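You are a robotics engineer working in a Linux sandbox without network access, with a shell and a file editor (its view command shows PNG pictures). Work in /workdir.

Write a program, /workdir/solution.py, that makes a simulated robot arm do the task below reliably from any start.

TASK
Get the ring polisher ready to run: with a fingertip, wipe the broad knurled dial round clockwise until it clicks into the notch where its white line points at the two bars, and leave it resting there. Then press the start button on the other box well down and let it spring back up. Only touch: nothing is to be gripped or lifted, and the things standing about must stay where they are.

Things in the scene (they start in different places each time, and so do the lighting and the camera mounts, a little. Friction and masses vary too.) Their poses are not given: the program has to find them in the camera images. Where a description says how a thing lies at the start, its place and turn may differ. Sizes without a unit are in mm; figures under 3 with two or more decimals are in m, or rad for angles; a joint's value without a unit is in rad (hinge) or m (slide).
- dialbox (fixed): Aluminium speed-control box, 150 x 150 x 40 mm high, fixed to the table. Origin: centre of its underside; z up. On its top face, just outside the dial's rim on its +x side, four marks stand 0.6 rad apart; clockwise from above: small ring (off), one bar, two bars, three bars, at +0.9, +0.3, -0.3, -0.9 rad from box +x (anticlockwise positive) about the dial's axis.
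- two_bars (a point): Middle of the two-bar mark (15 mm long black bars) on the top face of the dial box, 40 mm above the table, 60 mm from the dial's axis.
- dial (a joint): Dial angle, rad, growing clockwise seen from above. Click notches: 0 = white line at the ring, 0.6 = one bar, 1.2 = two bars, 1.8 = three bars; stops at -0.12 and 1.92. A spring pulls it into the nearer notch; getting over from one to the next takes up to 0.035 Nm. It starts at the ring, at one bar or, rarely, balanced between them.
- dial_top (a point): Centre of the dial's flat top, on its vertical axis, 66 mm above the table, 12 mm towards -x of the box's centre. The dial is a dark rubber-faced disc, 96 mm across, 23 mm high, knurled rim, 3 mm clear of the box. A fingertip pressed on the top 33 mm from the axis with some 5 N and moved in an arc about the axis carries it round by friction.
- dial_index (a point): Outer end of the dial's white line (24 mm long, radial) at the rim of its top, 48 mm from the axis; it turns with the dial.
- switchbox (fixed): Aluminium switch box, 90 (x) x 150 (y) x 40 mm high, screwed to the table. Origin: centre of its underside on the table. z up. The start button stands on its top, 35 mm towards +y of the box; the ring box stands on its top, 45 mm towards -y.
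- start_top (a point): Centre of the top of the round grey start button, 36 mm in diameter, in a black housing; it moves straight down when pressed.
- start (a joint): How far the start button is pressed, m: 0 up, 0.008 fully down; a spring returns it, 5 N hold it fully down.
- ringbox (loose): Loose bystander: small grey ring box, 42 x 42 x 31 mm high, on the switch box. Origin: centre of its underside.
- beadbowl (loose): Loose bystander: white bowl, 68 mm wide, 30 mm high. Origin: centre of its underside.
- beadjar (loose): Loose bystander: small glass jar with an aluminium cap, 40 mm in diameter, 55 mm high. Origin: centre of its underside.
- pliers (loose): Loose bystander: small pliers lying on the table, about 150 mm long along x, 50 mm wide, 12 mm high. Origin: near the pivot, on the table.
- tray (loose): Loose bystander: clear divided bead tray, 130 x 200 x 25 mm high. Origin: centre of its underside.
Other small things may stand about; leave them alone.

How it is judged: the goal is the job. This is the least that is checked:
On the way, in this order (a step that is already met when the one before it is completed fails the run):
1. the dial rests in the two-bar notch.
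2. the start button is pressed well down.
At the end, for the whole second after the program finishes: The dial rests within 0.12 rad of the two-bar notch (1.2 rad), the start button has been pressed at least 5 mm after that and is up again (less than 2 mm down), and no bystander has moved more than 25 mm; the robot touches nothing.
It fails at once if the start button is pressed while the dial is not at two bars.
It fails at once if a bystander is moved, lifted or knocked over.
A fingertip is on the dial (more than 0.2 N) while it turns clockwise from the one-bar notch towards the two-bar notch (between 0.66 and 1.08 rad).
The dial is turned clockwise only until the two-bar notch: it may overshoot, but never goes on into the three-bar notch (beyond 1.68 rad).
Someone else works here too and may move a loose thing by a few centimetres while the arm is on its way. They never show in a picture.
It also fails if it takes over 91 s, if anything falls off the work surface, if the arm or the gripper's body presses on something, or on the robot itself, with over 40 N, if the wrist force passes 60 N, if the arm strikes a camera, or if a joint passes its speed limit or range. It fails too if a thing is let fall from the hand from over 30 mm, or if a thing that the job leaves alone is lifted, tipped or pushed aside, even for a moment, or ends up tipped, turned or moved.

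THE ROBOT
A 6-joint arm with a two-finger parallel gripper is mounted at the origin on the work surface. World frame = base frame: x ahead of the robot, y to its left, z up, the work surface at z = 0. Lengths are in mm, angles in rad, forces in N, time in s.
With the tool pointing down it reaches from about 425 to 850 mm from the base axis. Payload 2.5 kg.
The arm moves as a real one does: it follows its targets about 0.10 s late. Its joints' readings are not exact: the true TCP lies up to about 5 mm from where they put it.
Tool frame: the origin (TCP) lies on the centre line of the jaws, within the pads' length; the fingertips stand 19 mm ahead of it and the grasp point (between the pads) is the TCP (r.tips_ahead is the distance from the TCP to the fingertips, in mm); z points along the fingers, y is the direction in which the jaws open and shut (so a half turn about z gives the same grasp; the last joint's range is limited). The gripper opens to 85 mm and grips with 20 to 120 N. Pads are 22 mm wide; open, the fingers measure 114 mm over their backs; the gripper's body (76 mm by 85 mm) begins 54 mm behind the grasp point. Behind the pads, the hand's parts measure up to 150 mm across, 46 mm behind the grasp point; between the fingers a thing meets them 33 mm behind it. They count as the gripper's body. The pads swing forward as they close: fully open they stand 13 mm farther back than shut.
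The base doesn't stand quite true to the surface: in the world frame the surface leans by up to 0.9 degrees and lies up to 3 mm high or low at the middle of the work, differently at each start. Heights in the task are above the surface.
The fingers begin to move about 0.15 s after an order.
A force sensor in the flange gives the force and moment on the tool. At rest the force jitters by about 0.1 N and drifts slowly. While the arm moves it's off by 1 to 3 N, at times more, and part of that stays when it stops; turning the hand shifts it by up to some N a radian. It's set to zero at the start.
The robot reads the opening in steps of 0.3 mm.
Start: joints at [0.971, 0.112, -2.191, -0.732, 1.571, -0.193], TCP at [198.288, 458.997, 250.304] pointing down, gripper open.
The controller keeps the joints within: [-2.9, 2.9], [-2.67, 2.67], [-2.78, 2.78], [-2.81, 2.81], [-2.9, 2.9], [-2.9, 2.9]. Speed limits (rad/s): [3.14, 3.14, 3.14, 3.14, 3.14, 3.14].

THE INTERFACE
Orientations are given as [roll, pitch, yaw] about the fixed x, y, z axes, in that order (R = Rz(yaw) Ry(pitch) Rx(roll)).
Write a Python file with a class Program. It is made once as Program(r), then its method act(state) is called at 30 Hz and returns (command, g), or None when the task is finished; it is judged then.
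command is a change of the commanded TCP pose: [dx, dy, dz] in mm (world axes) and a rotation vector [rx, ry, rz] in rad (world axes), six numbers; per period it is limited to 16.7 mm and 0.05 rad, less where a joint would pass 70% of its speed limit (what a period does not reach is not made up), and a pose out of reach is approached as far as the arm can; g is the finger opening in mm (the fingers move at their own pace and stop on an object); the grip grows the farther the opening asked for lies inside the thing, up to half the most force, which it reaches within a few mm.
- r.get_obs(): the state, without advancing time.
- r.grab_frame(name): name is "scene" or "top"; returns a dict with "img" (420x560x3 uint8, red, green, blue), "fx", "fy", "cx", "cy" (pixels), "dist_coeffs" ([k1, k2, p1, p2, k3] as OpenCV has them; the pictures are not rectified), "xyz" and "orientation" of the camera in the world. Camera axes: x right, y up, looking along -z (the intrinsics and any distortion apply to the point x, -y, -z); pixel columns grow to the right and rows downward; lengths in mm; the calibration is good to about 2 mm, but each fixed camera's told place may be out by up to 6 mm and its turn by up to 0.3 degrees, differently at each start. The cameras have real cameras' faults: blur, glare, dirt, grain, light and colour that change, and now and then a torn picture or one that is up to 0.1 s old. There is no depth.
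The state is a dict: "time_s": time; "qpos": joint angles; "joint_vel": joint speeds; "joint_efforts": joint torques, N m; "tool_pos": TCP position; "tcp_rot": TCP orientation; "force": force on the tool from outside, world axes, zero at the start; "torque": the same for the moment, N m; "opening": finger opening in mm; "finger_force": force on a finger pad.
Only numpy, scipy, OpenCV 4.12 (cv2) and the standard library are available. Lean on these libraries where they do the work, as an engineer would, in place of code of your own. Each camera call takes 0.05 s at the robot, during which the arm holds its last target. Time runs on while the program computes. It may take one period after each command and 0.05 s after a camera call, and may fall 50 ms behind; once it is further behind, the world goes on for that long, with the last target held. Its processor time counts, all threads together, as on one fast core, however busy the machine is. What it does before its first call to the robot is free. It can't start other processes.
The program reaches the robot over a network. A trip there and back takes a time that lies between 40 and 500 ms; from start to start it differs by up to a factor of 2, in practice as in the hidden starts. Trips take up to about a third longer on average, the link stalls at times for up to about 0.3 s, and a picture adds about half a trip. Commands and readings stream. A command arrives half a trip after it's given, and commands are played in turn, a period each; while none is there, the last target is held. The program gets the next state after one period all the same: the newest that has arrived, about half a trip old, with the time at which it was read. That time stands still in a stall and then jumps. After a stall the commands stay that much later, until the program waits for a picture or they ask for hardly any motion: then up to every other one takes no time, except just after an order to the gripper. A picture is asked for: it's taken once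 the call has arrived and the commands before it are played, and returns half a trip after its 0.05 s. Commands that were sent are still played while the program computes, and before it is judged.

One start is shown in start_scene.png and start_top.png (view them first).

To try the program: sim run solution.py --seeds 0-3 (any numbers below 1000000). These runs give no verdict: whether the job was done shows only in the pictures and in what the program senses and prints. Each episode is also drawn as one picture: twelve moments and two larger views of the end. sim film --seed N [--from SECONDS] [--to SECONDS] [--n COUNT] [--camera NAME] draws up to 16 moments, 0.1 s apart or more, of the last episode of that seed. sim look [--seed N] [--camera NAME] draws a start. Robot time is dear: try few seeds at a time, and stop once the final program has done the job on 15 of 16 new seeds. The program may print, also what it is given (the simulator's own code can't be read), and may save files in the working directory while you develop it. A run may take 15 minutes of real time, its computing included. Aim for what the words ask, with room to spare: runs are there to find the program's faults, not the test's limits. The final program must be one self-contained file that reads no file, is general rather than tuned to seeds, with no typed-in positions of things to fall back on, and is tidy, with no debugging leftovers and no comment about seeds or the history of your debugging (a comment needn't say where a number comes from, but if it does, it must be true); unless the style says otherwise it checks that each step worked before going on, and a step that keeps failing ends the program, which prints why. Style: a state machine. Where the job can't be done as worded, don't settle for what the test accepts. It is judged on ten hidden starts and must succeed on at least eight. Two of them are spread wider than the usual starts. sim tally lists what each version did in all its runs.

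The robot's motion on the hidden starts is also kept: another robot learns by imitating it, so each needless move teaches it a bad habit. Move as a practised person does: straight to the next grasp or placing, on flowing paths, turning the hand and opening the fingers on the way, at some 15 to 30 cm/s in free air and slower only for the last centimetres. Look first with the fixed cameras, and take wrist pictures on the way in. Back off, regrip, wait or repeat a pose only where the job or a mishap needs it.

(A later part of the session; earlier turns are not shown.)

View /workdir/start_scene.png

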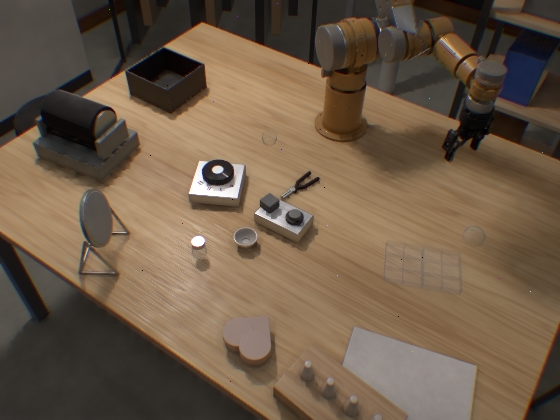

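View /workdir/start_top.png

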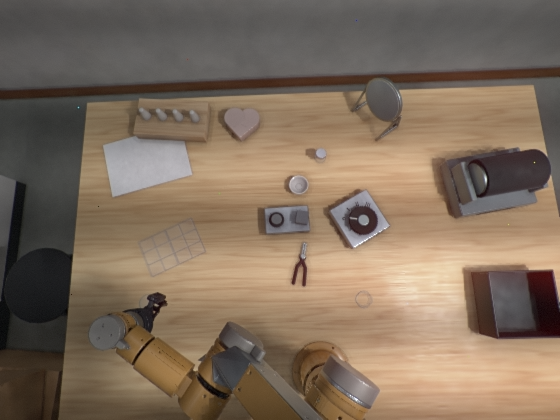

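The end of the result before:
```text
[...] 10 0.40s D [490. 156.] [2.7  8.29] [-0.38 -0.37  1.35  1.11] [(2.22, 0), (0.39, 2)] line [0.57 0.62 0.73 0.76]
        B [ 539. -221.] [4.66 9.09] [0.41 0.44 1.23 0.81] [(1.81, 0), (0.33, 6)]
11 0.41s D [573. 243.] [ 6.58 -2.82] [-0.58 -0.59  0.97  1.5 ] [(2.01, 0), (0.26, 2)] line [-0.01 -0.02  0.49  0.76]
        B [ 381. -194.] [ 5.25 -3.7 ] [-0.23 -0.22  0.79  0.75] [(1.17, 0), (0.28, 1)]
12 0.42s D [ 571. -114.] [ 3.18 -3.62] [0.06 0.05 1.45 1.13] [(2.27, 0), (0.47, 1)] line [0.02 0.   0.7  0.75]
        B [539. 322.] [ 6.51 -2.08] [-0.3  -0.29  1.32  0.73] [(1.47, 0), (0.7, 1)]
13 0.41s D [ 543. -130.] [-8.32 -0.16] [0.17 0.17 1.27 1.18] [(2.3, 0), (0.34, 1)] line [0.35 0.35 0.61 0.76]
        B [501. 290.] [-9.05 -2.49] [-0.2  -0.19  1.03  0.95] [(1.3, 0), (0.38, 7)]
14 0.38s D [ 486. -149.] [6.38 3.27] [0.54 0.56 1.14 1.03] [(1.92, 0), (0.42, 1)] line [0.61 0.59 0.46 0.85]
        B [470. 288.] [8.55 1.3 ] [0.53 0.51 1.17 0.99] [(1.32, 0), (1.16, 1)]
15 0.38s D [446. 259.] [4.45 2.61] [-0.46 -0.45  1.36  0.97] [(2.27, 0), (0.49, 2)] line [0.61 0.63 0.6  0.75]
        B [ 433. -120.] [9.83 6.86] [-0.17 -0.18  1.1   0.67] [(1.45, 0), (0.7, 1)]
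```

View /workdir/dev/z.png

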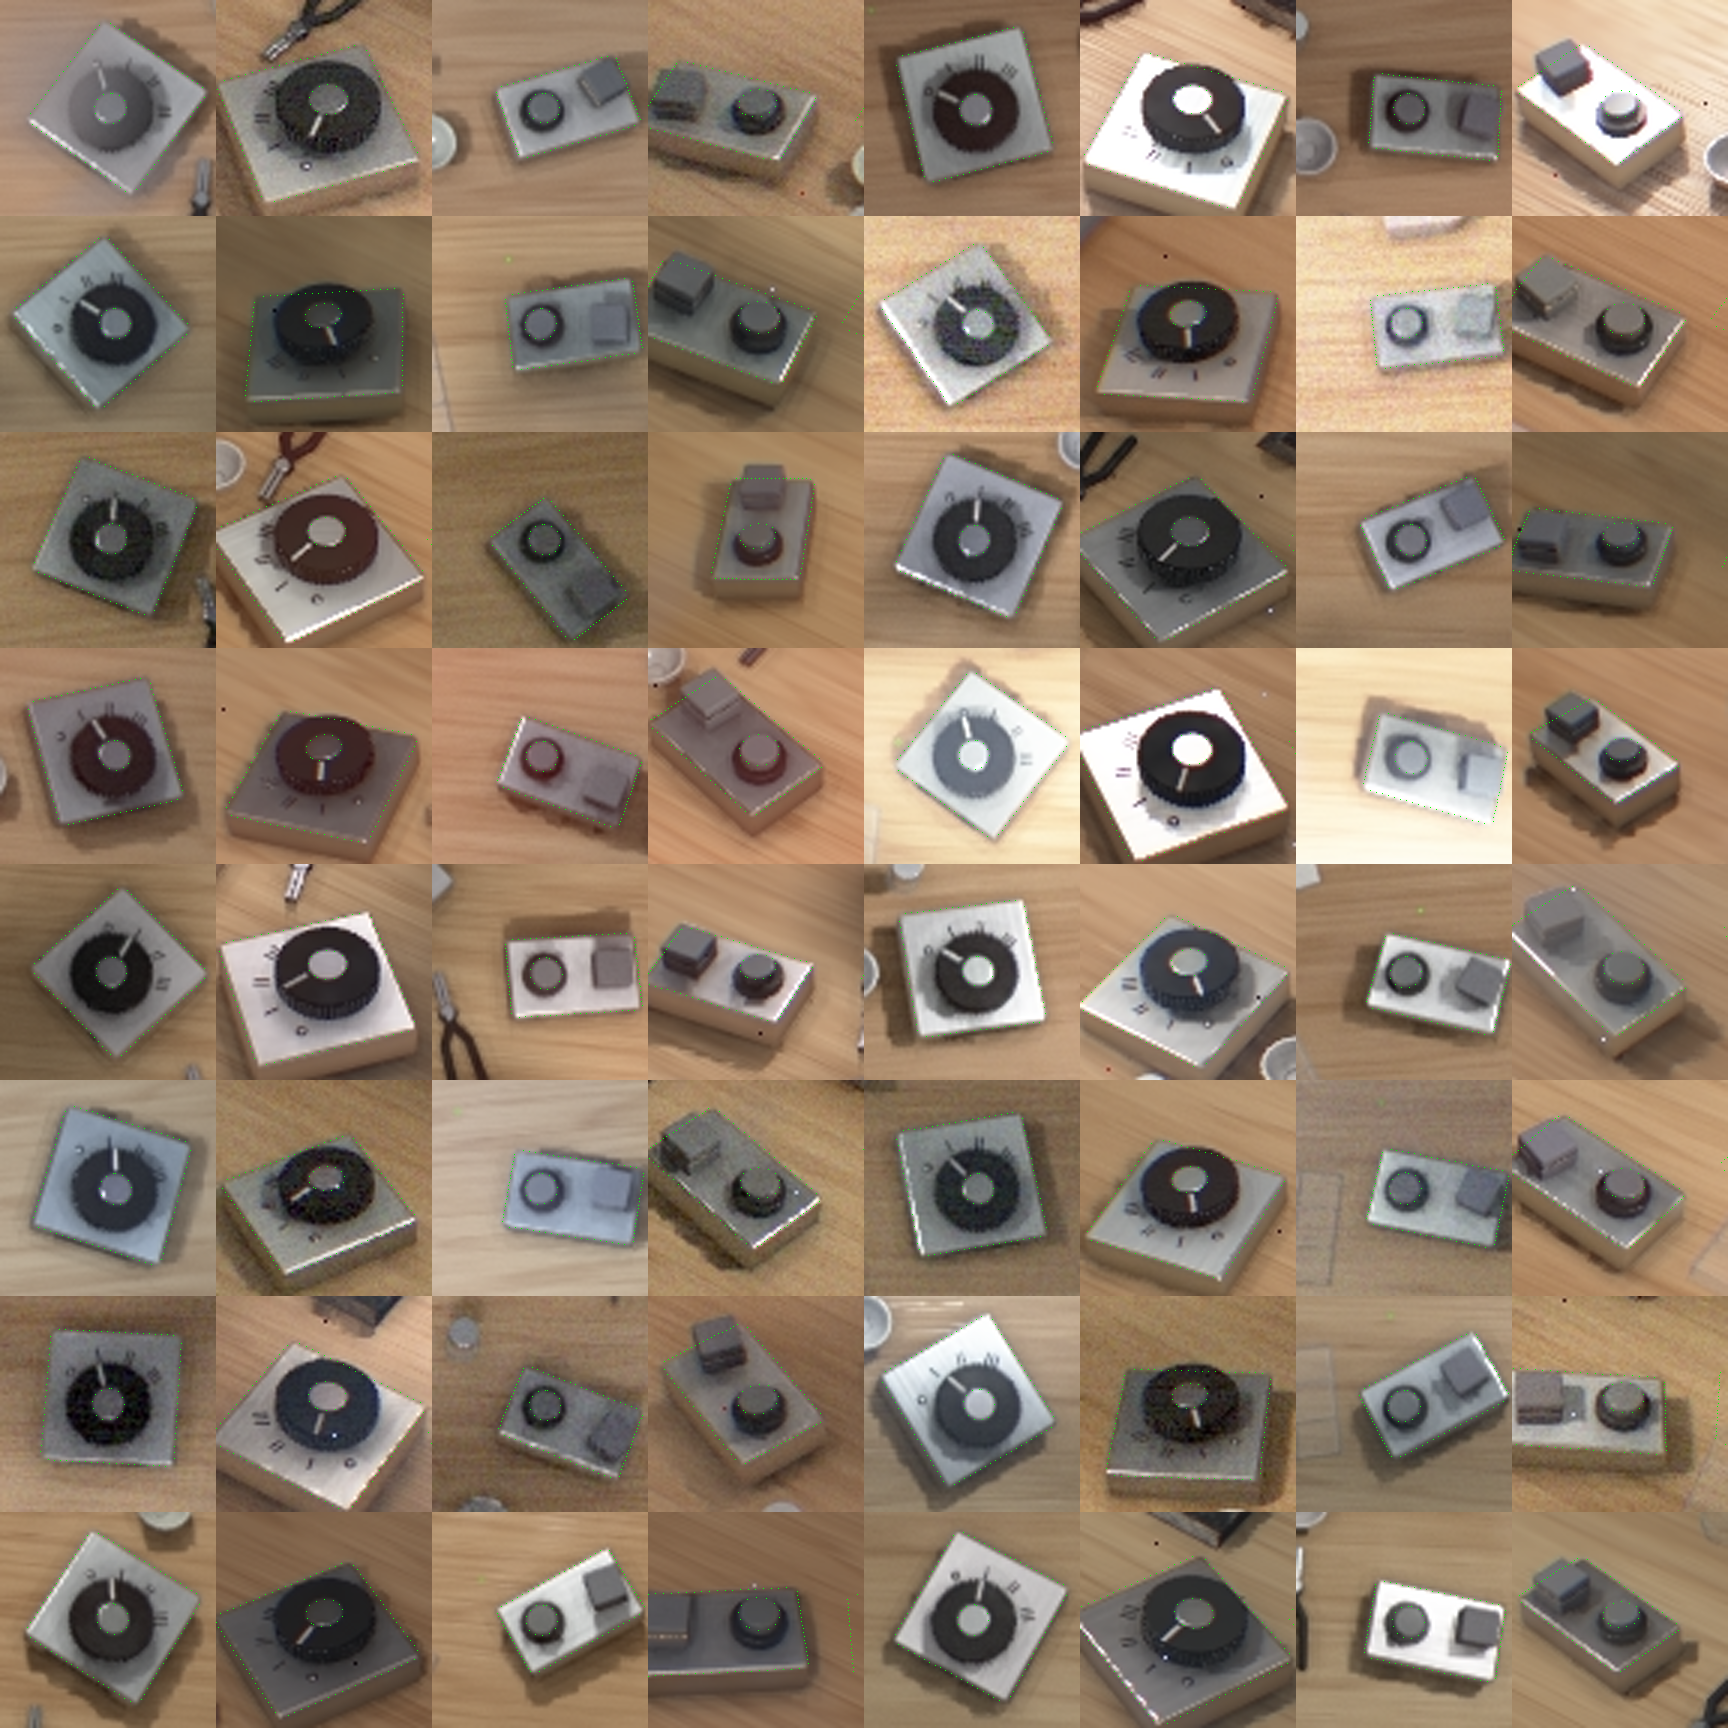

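```bash
cd /workdir; cp dev/vision.py dev/exp.py; cat >> dev/exp.py <<'E'

import pickle
class Program:
    def __init__(s,r):
        s.r=r; s.g=s.run(); s.log=[]; s.fr=[]; s.tag=''
    def act(s,st):
        s.st=st
        try: p,yaw=next(s.g)
        except StopIteration:
            pickle.dump((s.log,s.fr,s.info),open('data/e_%d.pkl'%s.fr[0]['xyz'][0],'wb')); print(s.fr[0]['xyz'][0]); return None
        d=np.r_[p-s.p,0,0,yaw-s.yaw]; s.p=p.copy(); s.yaw=yaw
        s.log.append(dict(st,cmd=s.p,cyaw=yaw,tag=s.tag))
        return d,0.
    def pic(s,n):
        f=s.r.grab_frame(n); s.fr.append(f); return View(f)
    def move(s,p,yaw,T):
        p0,y0=s.p.copy(),s.yaw; n=int(T*30)
        pol=lambda p:np.array([np.hypot(p[0],p[1]),np.arctan2(p[1],p[0]),p[2]])
        a,b=pol(p0),pol(p)
        for k in range(1,n+1):
            u=k/n; u=u*u*(3-2*u); c=a+(b-a)*u
            yield np.array([c[0]*np.cos(c[1]),c[0]*np.sin(c[1]),c[2]]),y0+(yaw-y0)*u
    def hold(s,T):
        for k in range(int(T*30)): yield s.p,s.yaw
    def down(s,v,F):
        f0=s.st['force'][2]
        while s.st['force'][2]-f0<F and s.p[2]>60: yield s.p-[0,0,v/30],s.yaw
    def run(s):
        s.p=np.array([198.288, 458.997, 250.304]); s.yaw=1.164
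        vs=[s.pic('top'),s.pic('scene')]; pl=[plan_view(v) for v in vs]
        d=DIAL.find(vs,pl); b=BUTTON.find(vs,pl,d[0][0])
        c=.65*d[0][0]+.35*d[1][0]; bc=.65*b[0][0]+.35*b[1][0]; yaw=d[0][1]
        a=DIAL_ANGLES[sum(line_evidence(v,x[0],x[1]) for v,x in zip(vs,d)).argmax()]
        s.info=dict(d=d,b=b,c=c,bc=bc); print(c,bc,a)
        th=yaw+.9-a+np.pi; hy=wrap(2*(th+np.pi/2-.7))/2+.7
        s.tag='go'; yield from s.move(np.r_[c+33*unit(th),66+19+18],hy,3)
        s.tag='h'; yield from s.hold(.8)
        s.tag='down'; yield from s.down(6,2)
        s.tag='h2'; yield from s.hold(1.)
        s.pic('scene'); s.pic('top')
        s.tag='arc'; n=int(30*(1.2-a)/.5)
        for k in range(1,n+1):
            u=k/n; u=u*u*(3-2*u)*(1.2-a)
            yield np.r_[c+33*unit(th-u),s.p[2]],hy-u
        s.tag='h3'; yield from s.hold(.8)
        v=s.pic('scene'); e=line_evidence(v,*d[1][:2]); print(DIAL_ANGLES[e.argmax()],e.max())
        s.tag='up'; yield from s.move(s.p+[0,0,40],s.yaw,.8)
        v=s.pic('scene'); e=line_evidence(v,*d[1][:2]); print(DIAL_ANGLES[e.argmax()],e.max())
        s.tag='go2'; yield from s.move(np.r_[bc,s.p[2]],s.yaw,2.5)
        yield from s.move(np.r_[bc,62+19+18],s.yaw,.6)
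        s.tag='h4'; yield from s.hold(.8)
        s.tag='down2'; yield from s.down(6,7)
        s.tag='h5'; yield from s.hold(.6)
        s.pic('scene')
        s.tag='up2'; yield from s.move(s.p+[0,0,40],s.yaw,1.5)
        yield from s.hold(.5)
E
sim run dev/exp.py --seeds 8
cat > dev/plot.py <<'E'
import sys,pickle,numpy as np,cv2
def plot(series,t,W=1700,H=230,marks=()):
    im=np.full((H,W,3),255,np.uint8); name,Y,lim=series
    Y=np.asarray(Y).reshape(len(t),-1); lo,hi=lim or (Y.min(),Y.max())
    X=(t-t[0])/(t[-1]-t[0])*(W-60)+50
    for g in np.linspace(lo,hi,9):
        y=int(H-10-(g-lo)/(hi-lo)*(H-20)); cv2.line(im,(50,y),(W,y),(225,225,225)); cv2.putText(im,'%.3g'%g,(0,y+4),0,.4,(0,0,0))
    for s in range(int(t[0])+1,int(t[-1])+1):
        x=int(np.interp(s,t,X)); cv2.line(im,(x,0),(x,H),(235,235,235)); cv2.putText(im,str(s),(x,H-1),0,.35,(0,0,0))
    for i,m in marks: cv2.line(im,(int(X[i]),0),(int(X[i]),H),(180,180,0)); cv2.putText(im,m,(int(X[i]),24),0,.4,(120,120,0))
    for k in range(Y.shape[1]):
        cv2.polylines(im,[np.c_[X,np.clip(H-10-(Y[:,k]-lo)/(hi-lo)*(H-20),-5,H+5)].astype(np.int32)],False,[(0,0,255),(0,160,0),(255,0,0)][k],1,cv2.LINE_AA)
    cv2.putText(im,name,(60,12),0,.5,(0,0,0)); return im
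if __name__=='__main__':
    L,fr,info=pickle.load(open(sys.argv[1],'rb'))
    g=lambda k:np.array([l[k] for l in L]); t=np.arange(len(L))/30
    tag=g('tag'); m=[(i,tag[i]) for i in range(len(L)) if i==0 or tag[i]!=tag[i-1]]
    S=[('force',g('force'),(-8,24)),('pos-cmd',g('tool_pos')-g('cmd'),(-8,8)),('z',np.c_[g('tool_pos')[:,2],g('cmd')[:,2]],(68,108)),('rp',np.c_[g('tcp_rot')[:,0]%(2*np.pi)-np.pi,g('tcp_rot')[:,1],g('tcp_rot')[:,2]-g('cyaw')],(-.02,.02)),('torque',g('torque'),None),('time-t',g('time_s')-t,None),('open',np.c_[g('opening'),g('finger_force')],None)]
    cv2.imwrite('dev/p.png',np.vstack([plot(s,t,marks=m) for s in S]))
E
python3 dev/plot.py $(ls -t data/e_*|head -1)
```

View /workdir/dev/p.png

```text
seed 8: stopped at 13.28 s: the force at the wrist passed 60 N (13.28 s)
  peaks (forces smoothed over 0.04 s; joint_speed as a share of its limit): {'wrist_N': 60.58, 'joint_speed': 0.25}
  printed:
    [493.9642019  178.97577922] [ 583.45210898 -111.38409967] 0.010000000000000286
seed 8 drawn, picture: /workdir/pics/film_17_8.png
1 run
ls: cannot access 'data/e_*': No such file or directory
Traceback (most recent call last):
  File "/workdir/dev/plot.py", line 15, in <module>
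    L,fr,info=pickle.load(open(sys.argv[1],'rb'))
                               ~~~~~~~~^^^
IndexError: list index out of range
```

```text
The path /workdir/dev/p.png does not exist. Please provide a valid path.
```

View /workdir/pics/film_17_8.png

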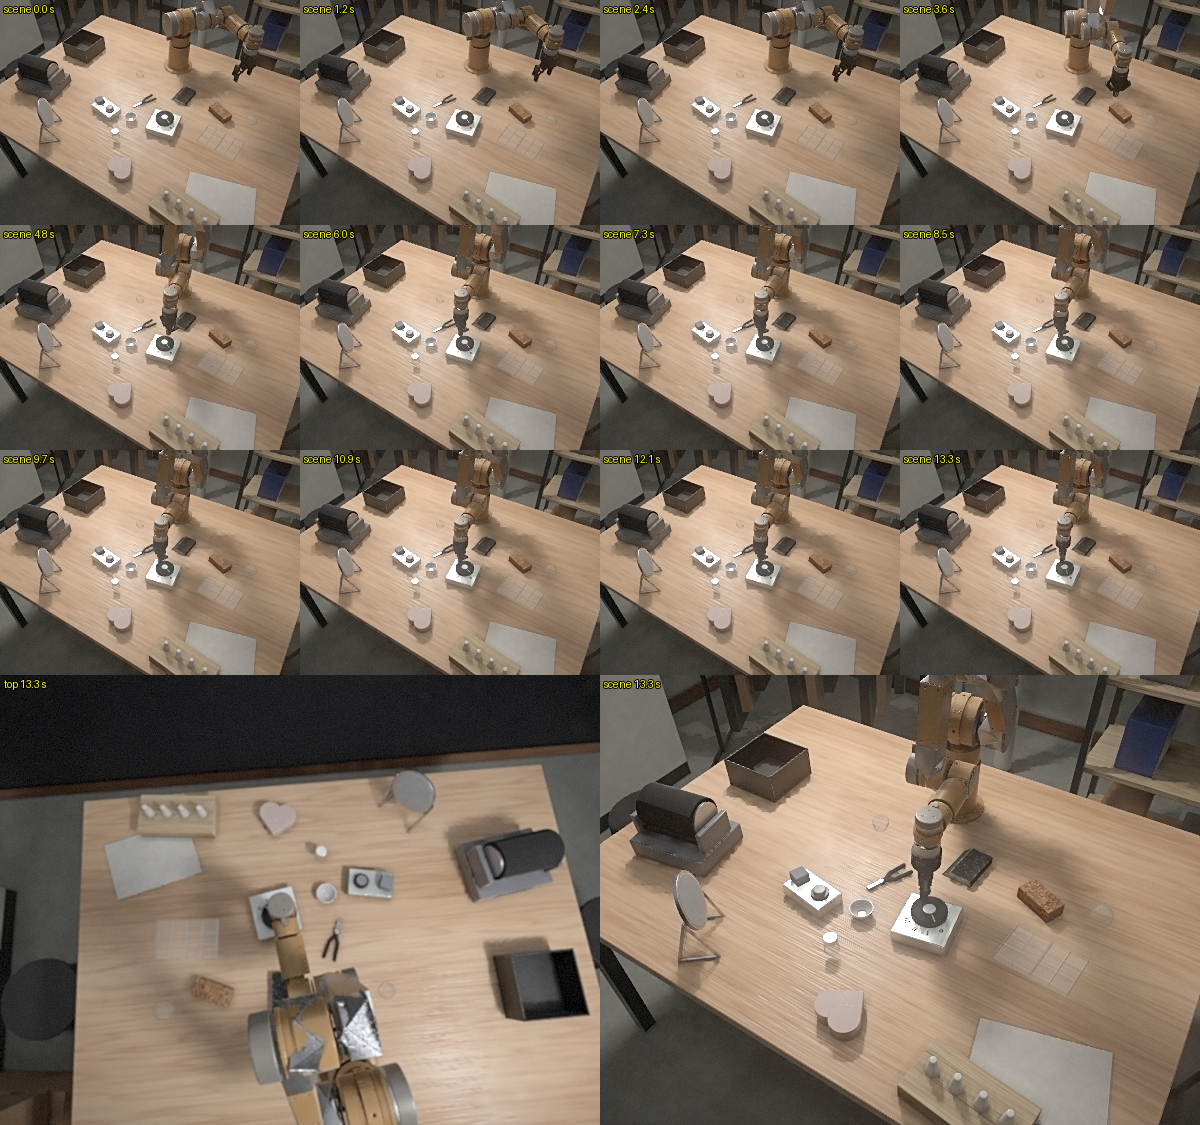

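```bash
cd /workdir; python3 - <<'E'
s=open('dev/exp.py').read()
s=s.replace("        return d,0.","        if len(s.log)%30==0: pickle.dump((s.log,s.fr[:1],s.info),open('data/e_%d.pkl'%s.fr[0]['xyz'][0],'wb'))\n        return d,0.")
s=s.replace("66+19+18]","66+19+10]")
s=s.replace("s.down(6,2)","s.down(3,2)").replace("s.down(6,7)","s.down(4,6.5)")
s=s.replace("        s.tag='h','","")
s=s.replace("        s.tag='down';","        f0=s.st['force'][2]; s.tag='down';")
s=s.replace("""yield from s.hold(1.)
""","""yield from s.hold(1.)
        s.tag='relax'
        for k in range(60): yield s.p+[0,0,(s.st['force'][2]-f0-7)*.04/30],s.yaw
""")
s=s.replace("33*unit(th-u),s.p[2]]","33*unit(th-u),s.p[2]+(s.st['force'][2]-f0-7)*.04/30]")
open('dev/exp.py','w').write(s)
E
sim run dev/exp.py --seeds 8; python3 dev/plot.py $(ls -t data/e_*|head -1)
```

View /workdir/dev/p.png

```text
seed 8: stopped at 15.58 s: the force at the wrist passed 60 N (15.58 s)
  peaks (forces smoothed over 0.04 s; joint_speed as a share of its limit): {'wrist_N': 60.26, 'joint_speed': 0.25}
  printed:
    [493.9642019  178.97577922] [ 583.45210898 -111.38409967] 0.010000000000000286
seed 8 drawn, picture: /workdir/pics/film_18_8.png
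1 run
```

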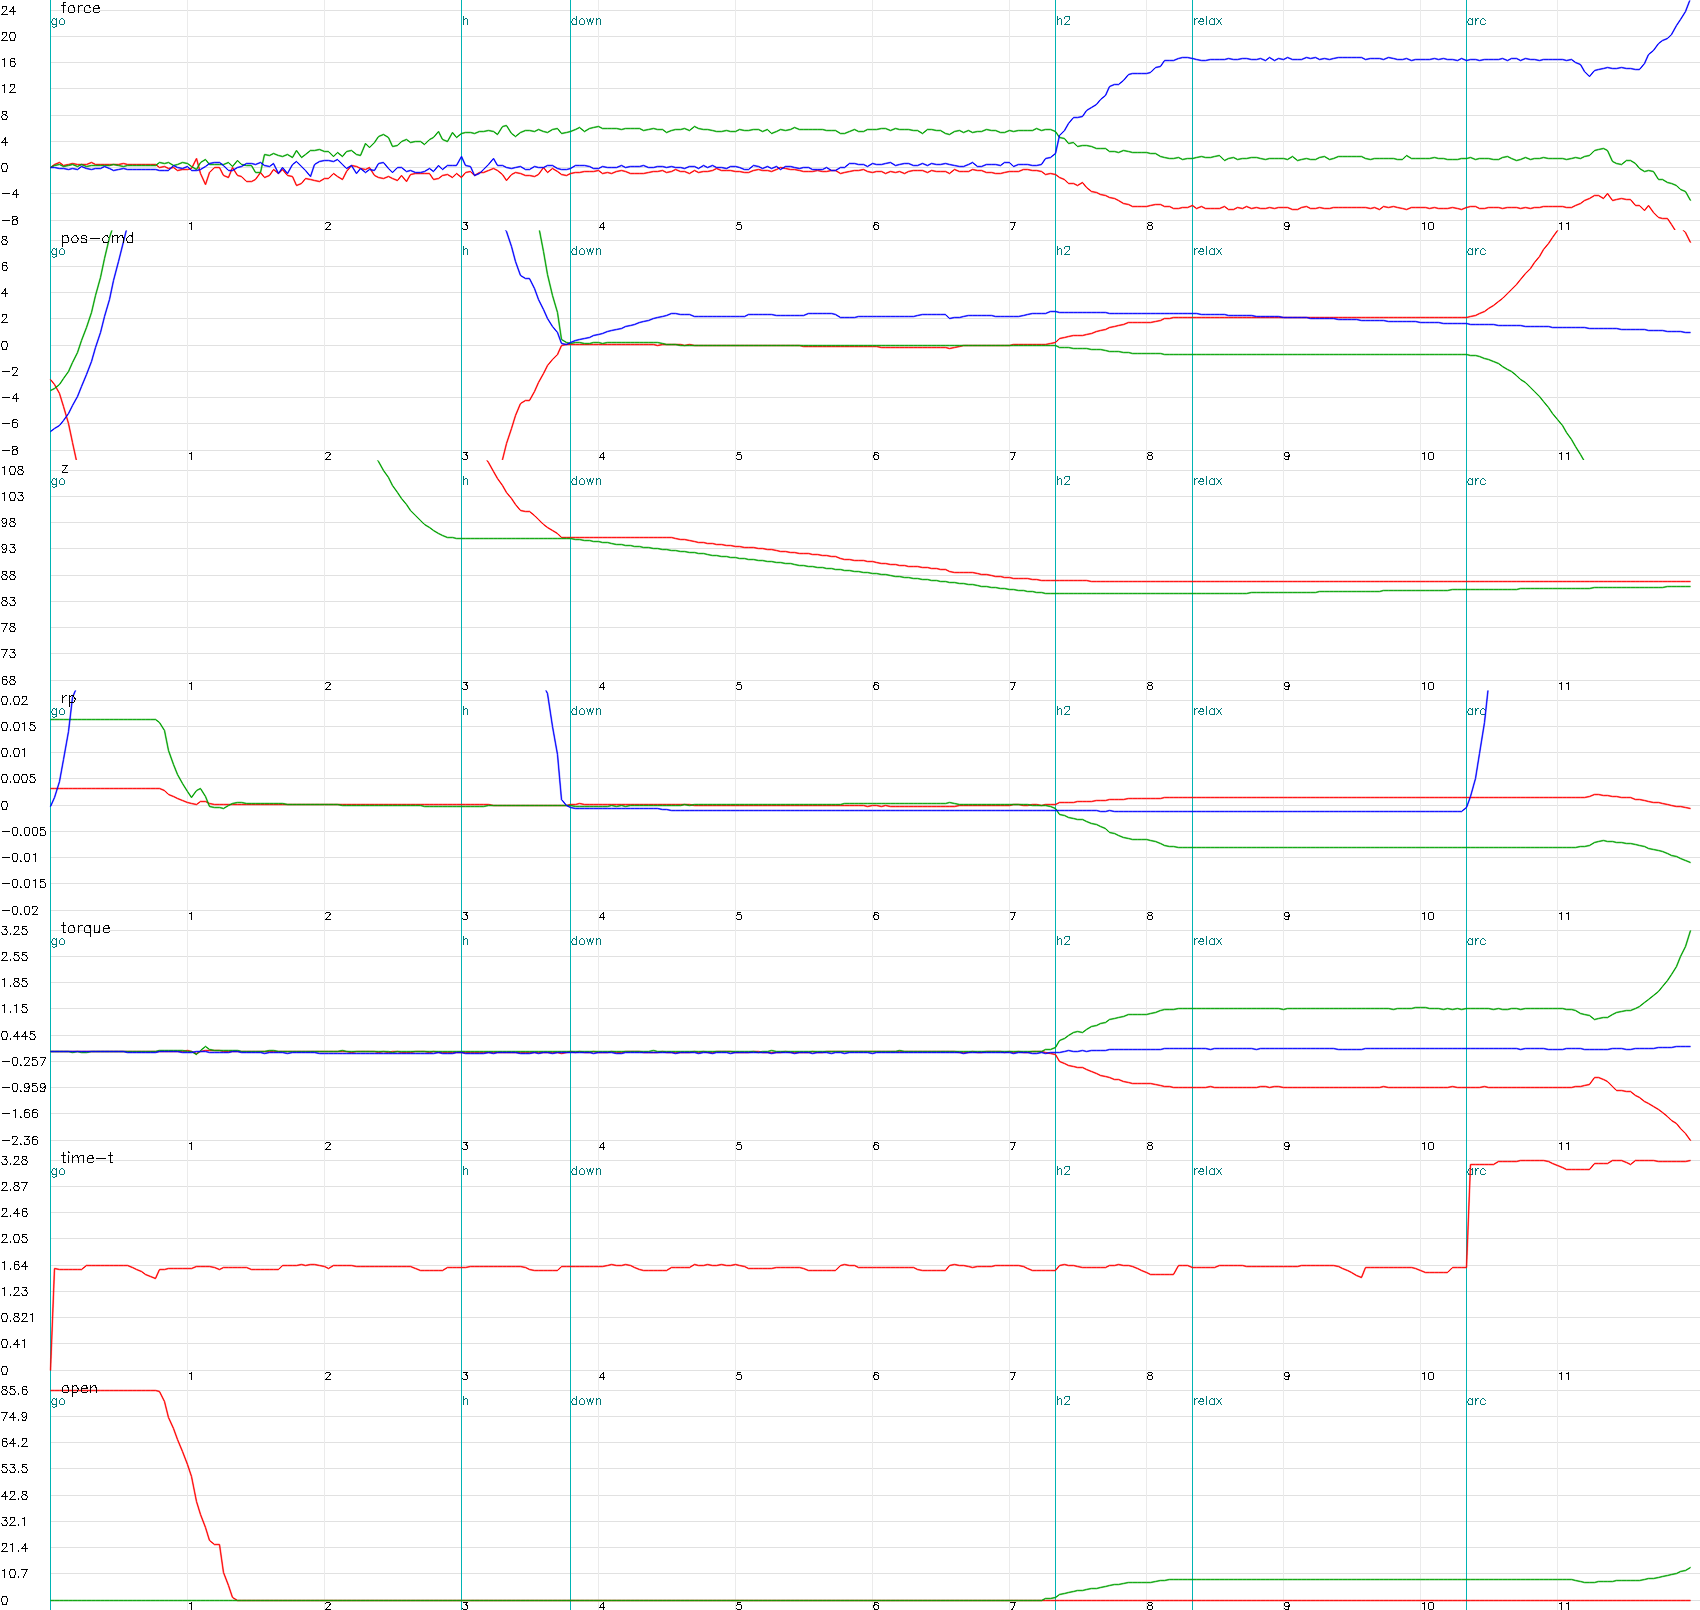

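```bash
cd /workdir; python3 - <<'E'
import pickle,glob,numpy as np
np.set_printoptions(precision=2,suppress=True,linewidth=250,floatmode='fixed')
L,fr,info=pickle.load(open(glob.glob('data/e_*')[0],'rb'))
q0=L[205]['qpos']; print(q0)
for i in list(range(0,50,4))+list(range(100,210,10))+list(range(210,256,3))+list(range(256,330,12))+list(range(330,len(L),2)):
    l=L[i]; print(i,l['tag'],'%.2f'%l['time_s'],l['cmd'],l['tool_pos'],l['force'],(l['qpos']-(q0 if i>99 else L[0]['qpos']))*1e3,l['joint_efforts'])
E
```

```text
[ 0.11  0.64 -2.32 -1.39  1.57  0.63]
0 go 0.00 [198.43 458.93 250.25] [195.83 455.44 243.63] [0.00 0.00 0.00] [0.00 0.00 0.00 0.00 0.00 0.00] [ -0.14 -25.64  19.82  -5.73  -0.01  -0.00]
4 go 1.70 [201.80 457.47 248.92] [195.85 455.47 243.69] [ 0.50  0.24 -0.25] [ 0.02 -0.05  0.07 -0.04  0.00 -0.01] [ -0.15 -25.63  19.83  -5.74   0.00   0.00]
8 go 1.90 [209.27 454.12 245.96] [195.85 455.47 243.69] [ 0.51  0.22 -0.14] [ 0.02 -0.04  0.06 -0.04  0.00 -0.01] [ -0.14 -25.63  19.84  -5.73  -0.00  -0.01]
12 go 2.03 [220.35 448.87 241.52] [195.85 455.47 243.69] [0.49 0.23 0.08] [ 0.01 -0.04  0.06 -0.04 -0.01 -0.01] [ -0.14 -25.63  19.84  -5.73   0.00   0.01]
16 go 2.17 [234.51 441.68 235.77] [195.85 455.47 243.69] [ 0.66  0.21 -0.22] [ 0.01 -0.05  0.06 -0.05 -0.00 -0.02] [ -0.16 -25.64  19.83  -5.73  -0.00   0.00]
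20 go 2.20 [251.17 432.46 228.88] [195.85 455.47 243.69] [ 0.45  0.32 -0.24] [ 0.02 -0.05  0.06 -0.03 -0.01 -0.01] [ -0.14 -25.63  19.83  -5.74  -0.01   0.01]
24 go 2.38 [269.77 421.16 221.01] [196.20 455.41 243.78] [ 0.03  0.72 -0.45] [-0.70 -0.05 -0.07 -0.68  0.12  0.86] [ -5.28 -23.35  21.72  -7.73  -0.01   0.43]
28 go 2.52 [289.71 407.76 212.32] [202.82 455.15 245.74] [-0.51  0.44  0.03] [-12.16   1.38   0.17 -12.04   0.09  12.37] [ -5.12 -16.49  18.46  -7.15  -0.04   0.41]
32 go 2.69 [310.40 392.30 202.98] [213.89 451.42 243.27] [ 1.36 -0.27 -0.50] [-34.75  10.51  -3.37 -27.86  -0.35  31.42] [  3.31 -24.47  18.19  -6.86  -0.02   0.28]
36 go 2.80 [331.30 374.90 193.14] [218.26 450.04 242.59] [0.06 0.44 0.82] [-43.80  13.76  -5.89 -36.86   0.16  42.81] [ -8.32 -14.12  15.80  -7.20  -0.05   0.44]
40 go 2.94 [351.86 355.75 182.98] [232.52 442.64 236.44] [-0.02  0.22 -0.49] [-75.93  28.45 -15.48 -60.23   0.03  72.80] [ -4.51 -18.75  16.89  -7.49  -0.08   0.41]
44 go 3.04 [371.62 335.13 172.65] [244.76 436.08 231.43] [-2.16  0.26  0.58] [-103.70   41.35  -23.14  -80.81    0.05   98.91] [ -4.39 -18.90  16.41  -7.39  -0.10   0.41]
48 go 3.17 [390.18 313.42 162.33] [262.80 425.58 223.95] [-1.22  1.83  0.21] [-145.39   61.18  -34.20 -111.80    0.03  138.43] [ -4.32 -19.21  16.03  -7.41  -0.08   0.42]
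100 h 4.96 [477.78 150.22  95.00] [470.25 173.19 103.68] [-2.04  6.36 -0.03] [ 48.44 -58.96   0.27  59.16  -0.07 -46.93] [ -1.52 -29.79   8.22  -7.15  -0.05   0.35]
110 h 5.22 [477.78 150.22  95.00] [476.68 154.01  96.42] [-0.10  5.78  0.29] [  8.00 -31.73  -0.40  31.22  -0.08  -7.95] [ -0.92 -30.93   7.66  -7.06  -0.03   0.32]
120 down 5.62 [477.78 150.22  94.30] [477.80 150.38  95.10] [-0.42  6.22 -0.19] [  0.37 -26.59  -0.64  25.62  -0.01  -0.00] [ -2.29 -29.95   7.53  -7.09   0.01   0.35]
130 down 5.88 [477.78 150.22  93.30] [477.78 150.37  95.09] [-0.90  5.71  0.27] [  0.36 -26.58  -0.68  25.61  -0.01  -0.00] [ -3.22 -29.38   7.54  -7.03  -0.01   0.34]
140 down 6.27 [477.78 150.22  92.30] [477.79 150.20  94.62] [-0.86  5.59  0.09] [  0.01 -24.98  -0.66  24.22  -0.00  -0.00] [ -2.78 -29.13   7.57  -7.15   0.01   0.30]
150 down 6.64 [477.78 150.22  91.30] [477.74 150.20  93.44] [-0.59  5.54  0.14] [  0.01 -20.63  -0.65  20.01  -0.01  -0.00] [ -2.62 -29.17   7.79  -7.15   0.01   0.26]
160 down 6.93 [477.78 150.22  90.30] [477.72 150.19  92.55] [ 0.02  5.72 -0.30] [ -0.01 -17.30  -0.62  16.76   0.00  -0.01] [ -2.52 -29.22   8.12  -7.16   0.01   0.25]
170 down 7.22 [477.78 150.22  89.30] [477.69 150.19  91.68] [-0.55  5.71 -0.07] [  0.01 -14.01  -0.61  13.50   0.01   0.01] [ -2.39 -29.29   8.62  -7.15   0.01   0.22]
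180 down 7.61 [477.78 150.22  88.30] [477.63 150.18  90.49] [-0.69  5.83  0.64] [ 0.01 -9.62 -0.58  9.28 -0.01 -0.00] [ -2.24 -29.36   9.55  -7.15   0.01   0.19]
190 down 7.91 [477.78 150.22  87.30] [477.58 150.18  89.56] [-0.45  5.68  0.28] [ 0.01 -6.19 -0.56  5.97 -0.00 -0.00] [ -2.12 -29.41  10.54  -7.15   0.03   0.17]
200 down 8.31 [477.78 150.22  86.30] [477.73 150.19  88.45] [-0.61  5.40  0.19] [-0.00 -1.64 -0.13  1.54 -0.00  0.01] [ -1.95 -29.43  11.10  -7.13   0.02   0.13]
210 down 8.63 [477.78 150.22  85.30] [477.77 150.20  87.49] [-0.62  5.70  0.71] [ 0.01  2.09  0.13 -2.01 -0.01 -0.00] [ -1.82 -29.56  11.12  -7.15   0.03   0.10]
213 down 8.72 [477.78 150.22  85.00] [477.78 150.20  87.25] [-0.33  5.60  0.49] [ 0.01  3.04  0.18 -2.93 -0.00 -0.01] [ -1.79 -29.57  11.10  -7.14   0.04   0.10]
216 down 8.76 [477.78 150.22  84.70] [477.78 150.20  87.13] [-0.49  6.00  0.26] [ 0.01  3.51  0.21 -3.39 -0.00 -0.00] [ -1.78 -29.57  11.08  -7.15   0.03   0.10]
219 down 8.86 [477.78 150.22  84.40] [477.89 150.17  86.94] [-0.93  5.82  1.52] [-0.02  4.54  0.33 -4.63 -0.15  0.00] [ -1.74 -29.25  10.97  -7.00   0.03   0.09]
222 h2 9.04 [477.78 150.22  84.40] [478.32 150.03  86.89] [-1.86  4.45  5.62] [-0.11  6.12  0.66 -7.42 -0.82 -0.08] [ -1.53 -27.44  10.49  -6.34   0.17   0.09]
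225 h2 9.12 [477.78 150.22  84.40] [478.51 149.96  86.87] [-2.74  3.28  7.63] [-0.16  6.82  0.78 -8.69 -1.14 -0.14] [ -1.50 -26.70  10.33  -6.05   0.20   0.09]
228 h2 9.20 [477.78 150.22  84.40] [478.69 149.90  86.86] [-3.62  3.12  9.19] [-0.19  7.45  0.91 -9.86 -1.44 -0.16] [ -1.50 -26.15  10.23  -5.87   0.19   0.08]
231 h2 9.30 [477.78 150.22  84.40] [478.93 149.82  86.85] [-4.21  2.90 11.03] [ -0.25   8.27   1.08 -11.39  -1.81  -0.19] [ -1.50 -25.45  10.10  -5.61   0.24   0.09]
234 h2 9.44 [477.78 150.22  84.40] [479.28 149.69  86.83] [-5.07  2.28 12.71] [ -0.28   9.48   1.37 -13.54  -2.50  -0.23] [ -1.50 -24.54   9.81  -5.25   0.38   0.09]
237 h2 9.53 [477.78 150.22  84.40] [479.50 149.61  86.81] [-6.00  2.29 14.39] [ -0.33  10.20   1.55 -14.81  -2.90  -0.26] [ -1.50 -24.04   9.63  -5.04   0.45   0.09]
240 h2 9.53 [477.78 150.22  84.40] [479.50 149.61  86.81] [-6.00  2.29 14.39] [ -0.33  10.20   1.55 -14.81  -2.90  -0.26] [ -1.50 -24.04   9.63  -5.04   0.45   0.09]
243 h2 9.60 [477.78 150.22  84.40] [479.68 149.55  86.80] [-5.57  1.72 15.44] [ -0.34  10.84   1.71 -15.95  -3.23  -0.27] [ -1.50 -23.53   9.49  -4.86   0.51   0.08]
246 h2 9.70 [477.78 150.22  84.40] [479.86 149.49  86.79] [-6.19  1.31 16.33] [ -0.38  11.40   1.88 -16.92  -3.52  -0.31] [ -1.50 -23.58   9.36  -4.68   0.57   0.09]
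249 h2 9.93 [477.78 150.22  84.40] [479.85 149.49  86.79] [-6.11  1.36 16.76] [ -0.36  11.41   1.85 -16.98  -3.54  -0.31] [ -1.50 -23.41   9.40  -4.72   0.57   0.10]
252 relax 10.01 [477.78 150.22  84.44] [479.86 149.49  86.80] [-6.01  1.66 16.33] [ -0.37  11.42   1.87 -16.99  -3.55  -0.31] [ -1.49 -23.42   9.39  -4.73   0.57   0.09]
255 relax 10.11 [477.78 150.22  84.48] [479.86 149.49  86.79] [-6.29  1.62 16.51] [ -0.36  11.43   1.87 -16.97  -3.55  -0.31] [ -1.50 -23.42   9.40  -4.73   0.57   0.09]
256 relax 10.17 [477.78 150.22  84.49] [479.86 149.49  86.79] [-6.21  1.76 16.51] [ -0.37  11.43   1.88 -16.98  -3.55  -0.31] [ -1.49 -23.41   9.39  -4.72   0.57   0.08]
268 relax 10.56 [477.78 150.22  84.64] [479.86 149.49  86.79] [-6.21  1.43 16.34] [ -0.36  11.42   1.87 -16.98  -3.55  -0.31] [ -1.49 -23.61   9.39  -4.71   0.58   0.08]
280 relax 10.97 [477.78 150.22  84.80] [479.86 149.49  86.79] [-6.22  1.16 16.48] [ -0.36  11.43   1.87 -16.98  -3.55  -0.30] [ -1.48 -26.28   9.32  -4.10   0.56   0.10]
292 relax 11.34 [477.78 150.22  84.95] [479.86 149.49  86.79] [-5.92  1.35 16.45] [ -0.36  11.42   1.87 -16.98  -3.55  -0.31] [ -1.49 -28.40   9.27  -3.61   0.57   0.08]
304 relax 11.66 [477.78 150.22  85.11] [479.86 149.49  86.79] [-6.18  1.35 16.43] [ -0.36  11.42   1.87 -16.98  -3.55  -0.31] [ -1.49 -30.36   9.22  -3.16   0.56   0.09]
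316 arc 13.75 [476.85 150.76  85.26] [479.86 149.49  86.80] [-6.08  1.27 16.45] [ -0.37  11.42   1.87 -16.99  -3.55  -0.31] [ -1.50 -35.22   9.09  -1.88   0.57   0.09]
328 arc 14.19 [472.14 154.23  85.41] [479.85 149.49  86.79] [-5.97  1.30 16.49] [ -0.37  11.42   1.86 -16.98  -3.55  -0.30] [ -1.42 -35.39   9.02  -1.88   0.56   0.15]
330 arc 14.19 [471.15 155.14  85.44] [479.85 149.49  86.79] [-5.97  1.30 16.49] [ -0.37  11.42   1.86 -16.98  -3.55  -0.30] [ -1.42 -35.39   9.02  -1.88   0.56   0.15]
332 arc 14.20 [470.14 156.14  85.46] [479.86 149.49  86.79] [-6.08  1.19 16.34] [ -0.36  11.42   1.87 -16.99  -3.55  -0.31] [ -1.40 -35.46   8.99  -1.89   0.57   0.19]
334 arc 14.27 [469.14 157.23  85.49] [479.85 149.49  86.80] [-5.76  1.47 15.95] [ -0.37  11.38   1.86 -16.92  -3.52   0.85] [ -0.71 -34.76   8.22  -2.04   0.57   0.63]
336 arc 14.33 [468.15 158.41  85.51] [479.82 149.51  86.82] [-5.00  1.75 14.68] [ -0.36  11.23   1.81 -16.77  -3.46   7.69] [  0.68 -35.17   6.65  -2.47   0.56   0.56]
338 arc 14.49 [467.20 159.68  85.53] [479.31 149.71  86.81] [-4.29  2.61 14.74] [ -0.13  10.61   0.55 -16.92  -2.79  43.23] [  4.14 -35.22   5.00  -4.66   0.57   0.58]
340 arc 14.56 [466.28 161.01  85.55] [478.70 149.98  86.81] [-4.79  2.88 15.10] [  0.63  10.04  -0.94 -17.48  -2.97  66.12] [  3.91 -34.65   4.89  -4.90   0.57   0.58]
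342 arc 14.68 [465.42 162.41  85.57] [477.36 150.62  86.81] [-5.05  0.96 15.07] [  2.50   9.19  -4.47 -20.00  -3.57 116.35] [  4.28 -34.76   5.23  -4.89   0.57   0.58]
344 arc 14.74 [464.63 163.87  85.60] [476.49 151.07  86.81] [-4.69  0.46 15.31] [  3.85   8.67  -6.72 -21.59  -4.08 150.07] [  4.13 -34.46   5.66  -4.82   0.70   0.27]
346 arc 14.75 [463.90 165.36  85.62] [476.37 151.14  86.81] [-4.95  1.06 15.13] [  4.03   8.59  -7.02 -21.80  -4.16 154.05] [  3.94 -34.35   5.82  -4.80   0.71   0.07]
348 arc 14.88 [463.26 166.88  85.64] [475.15 151.84  86.81] [-5.86 -0.14 14.96] [  6.13   7.88 -10.08 -23.99  -5.04 205.29] [  5.29 -34.72   5.20  -4.98   0.86   0.61]
350 arc 14.94 [462.70 168.41  85.66] [474.17 152.45  86.81] [-5.86 -0.53 17.26] [  7.95   7.32 -12.44 -25.64  -5.84 244.67] [  5.07 -34.25   5.79  -4.96   1.01   0.63]
352 arc 15.00 [462.22 169.94  85.70] [473.24 153.06  86.80] [-7.56 -1.86 18.91] [  9.75   6.80 -14.60 -27.10  -6.56 282.68] [  5.24 -33.95   6.08  -4.96   1.15   0.61]
354 arc 15.07 [461.83 171.46  85.73] [472.14 153.84  86.79] [-7.75 -2.30 19.67] [ 12.01   6.17 -17.08 -28.71  -7.48 328.66] [  5.42 -33.51   6.50  -4.99   1.31   0.61]
356 arc 15.13 [461.52 172.94  85.77] [471.03 154.71  86.78] [-9.84 -2.74 21.61] [ 14.49   5.53 -19.50 -30.23  -8.42 376.82] [  5.58 -33.00   7.02  -5.01   1.49   0.63]
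358 arc 15.20 [461.29 174.37  85.81] [469.89 155.68  86.77] [-12.24  -3.63  23.77] [ 17.17   4.88 -21.85 -31.62  -9.37 426.70] [  5.69 -32.37   7.66  -5.02   1.68   0.64]
```

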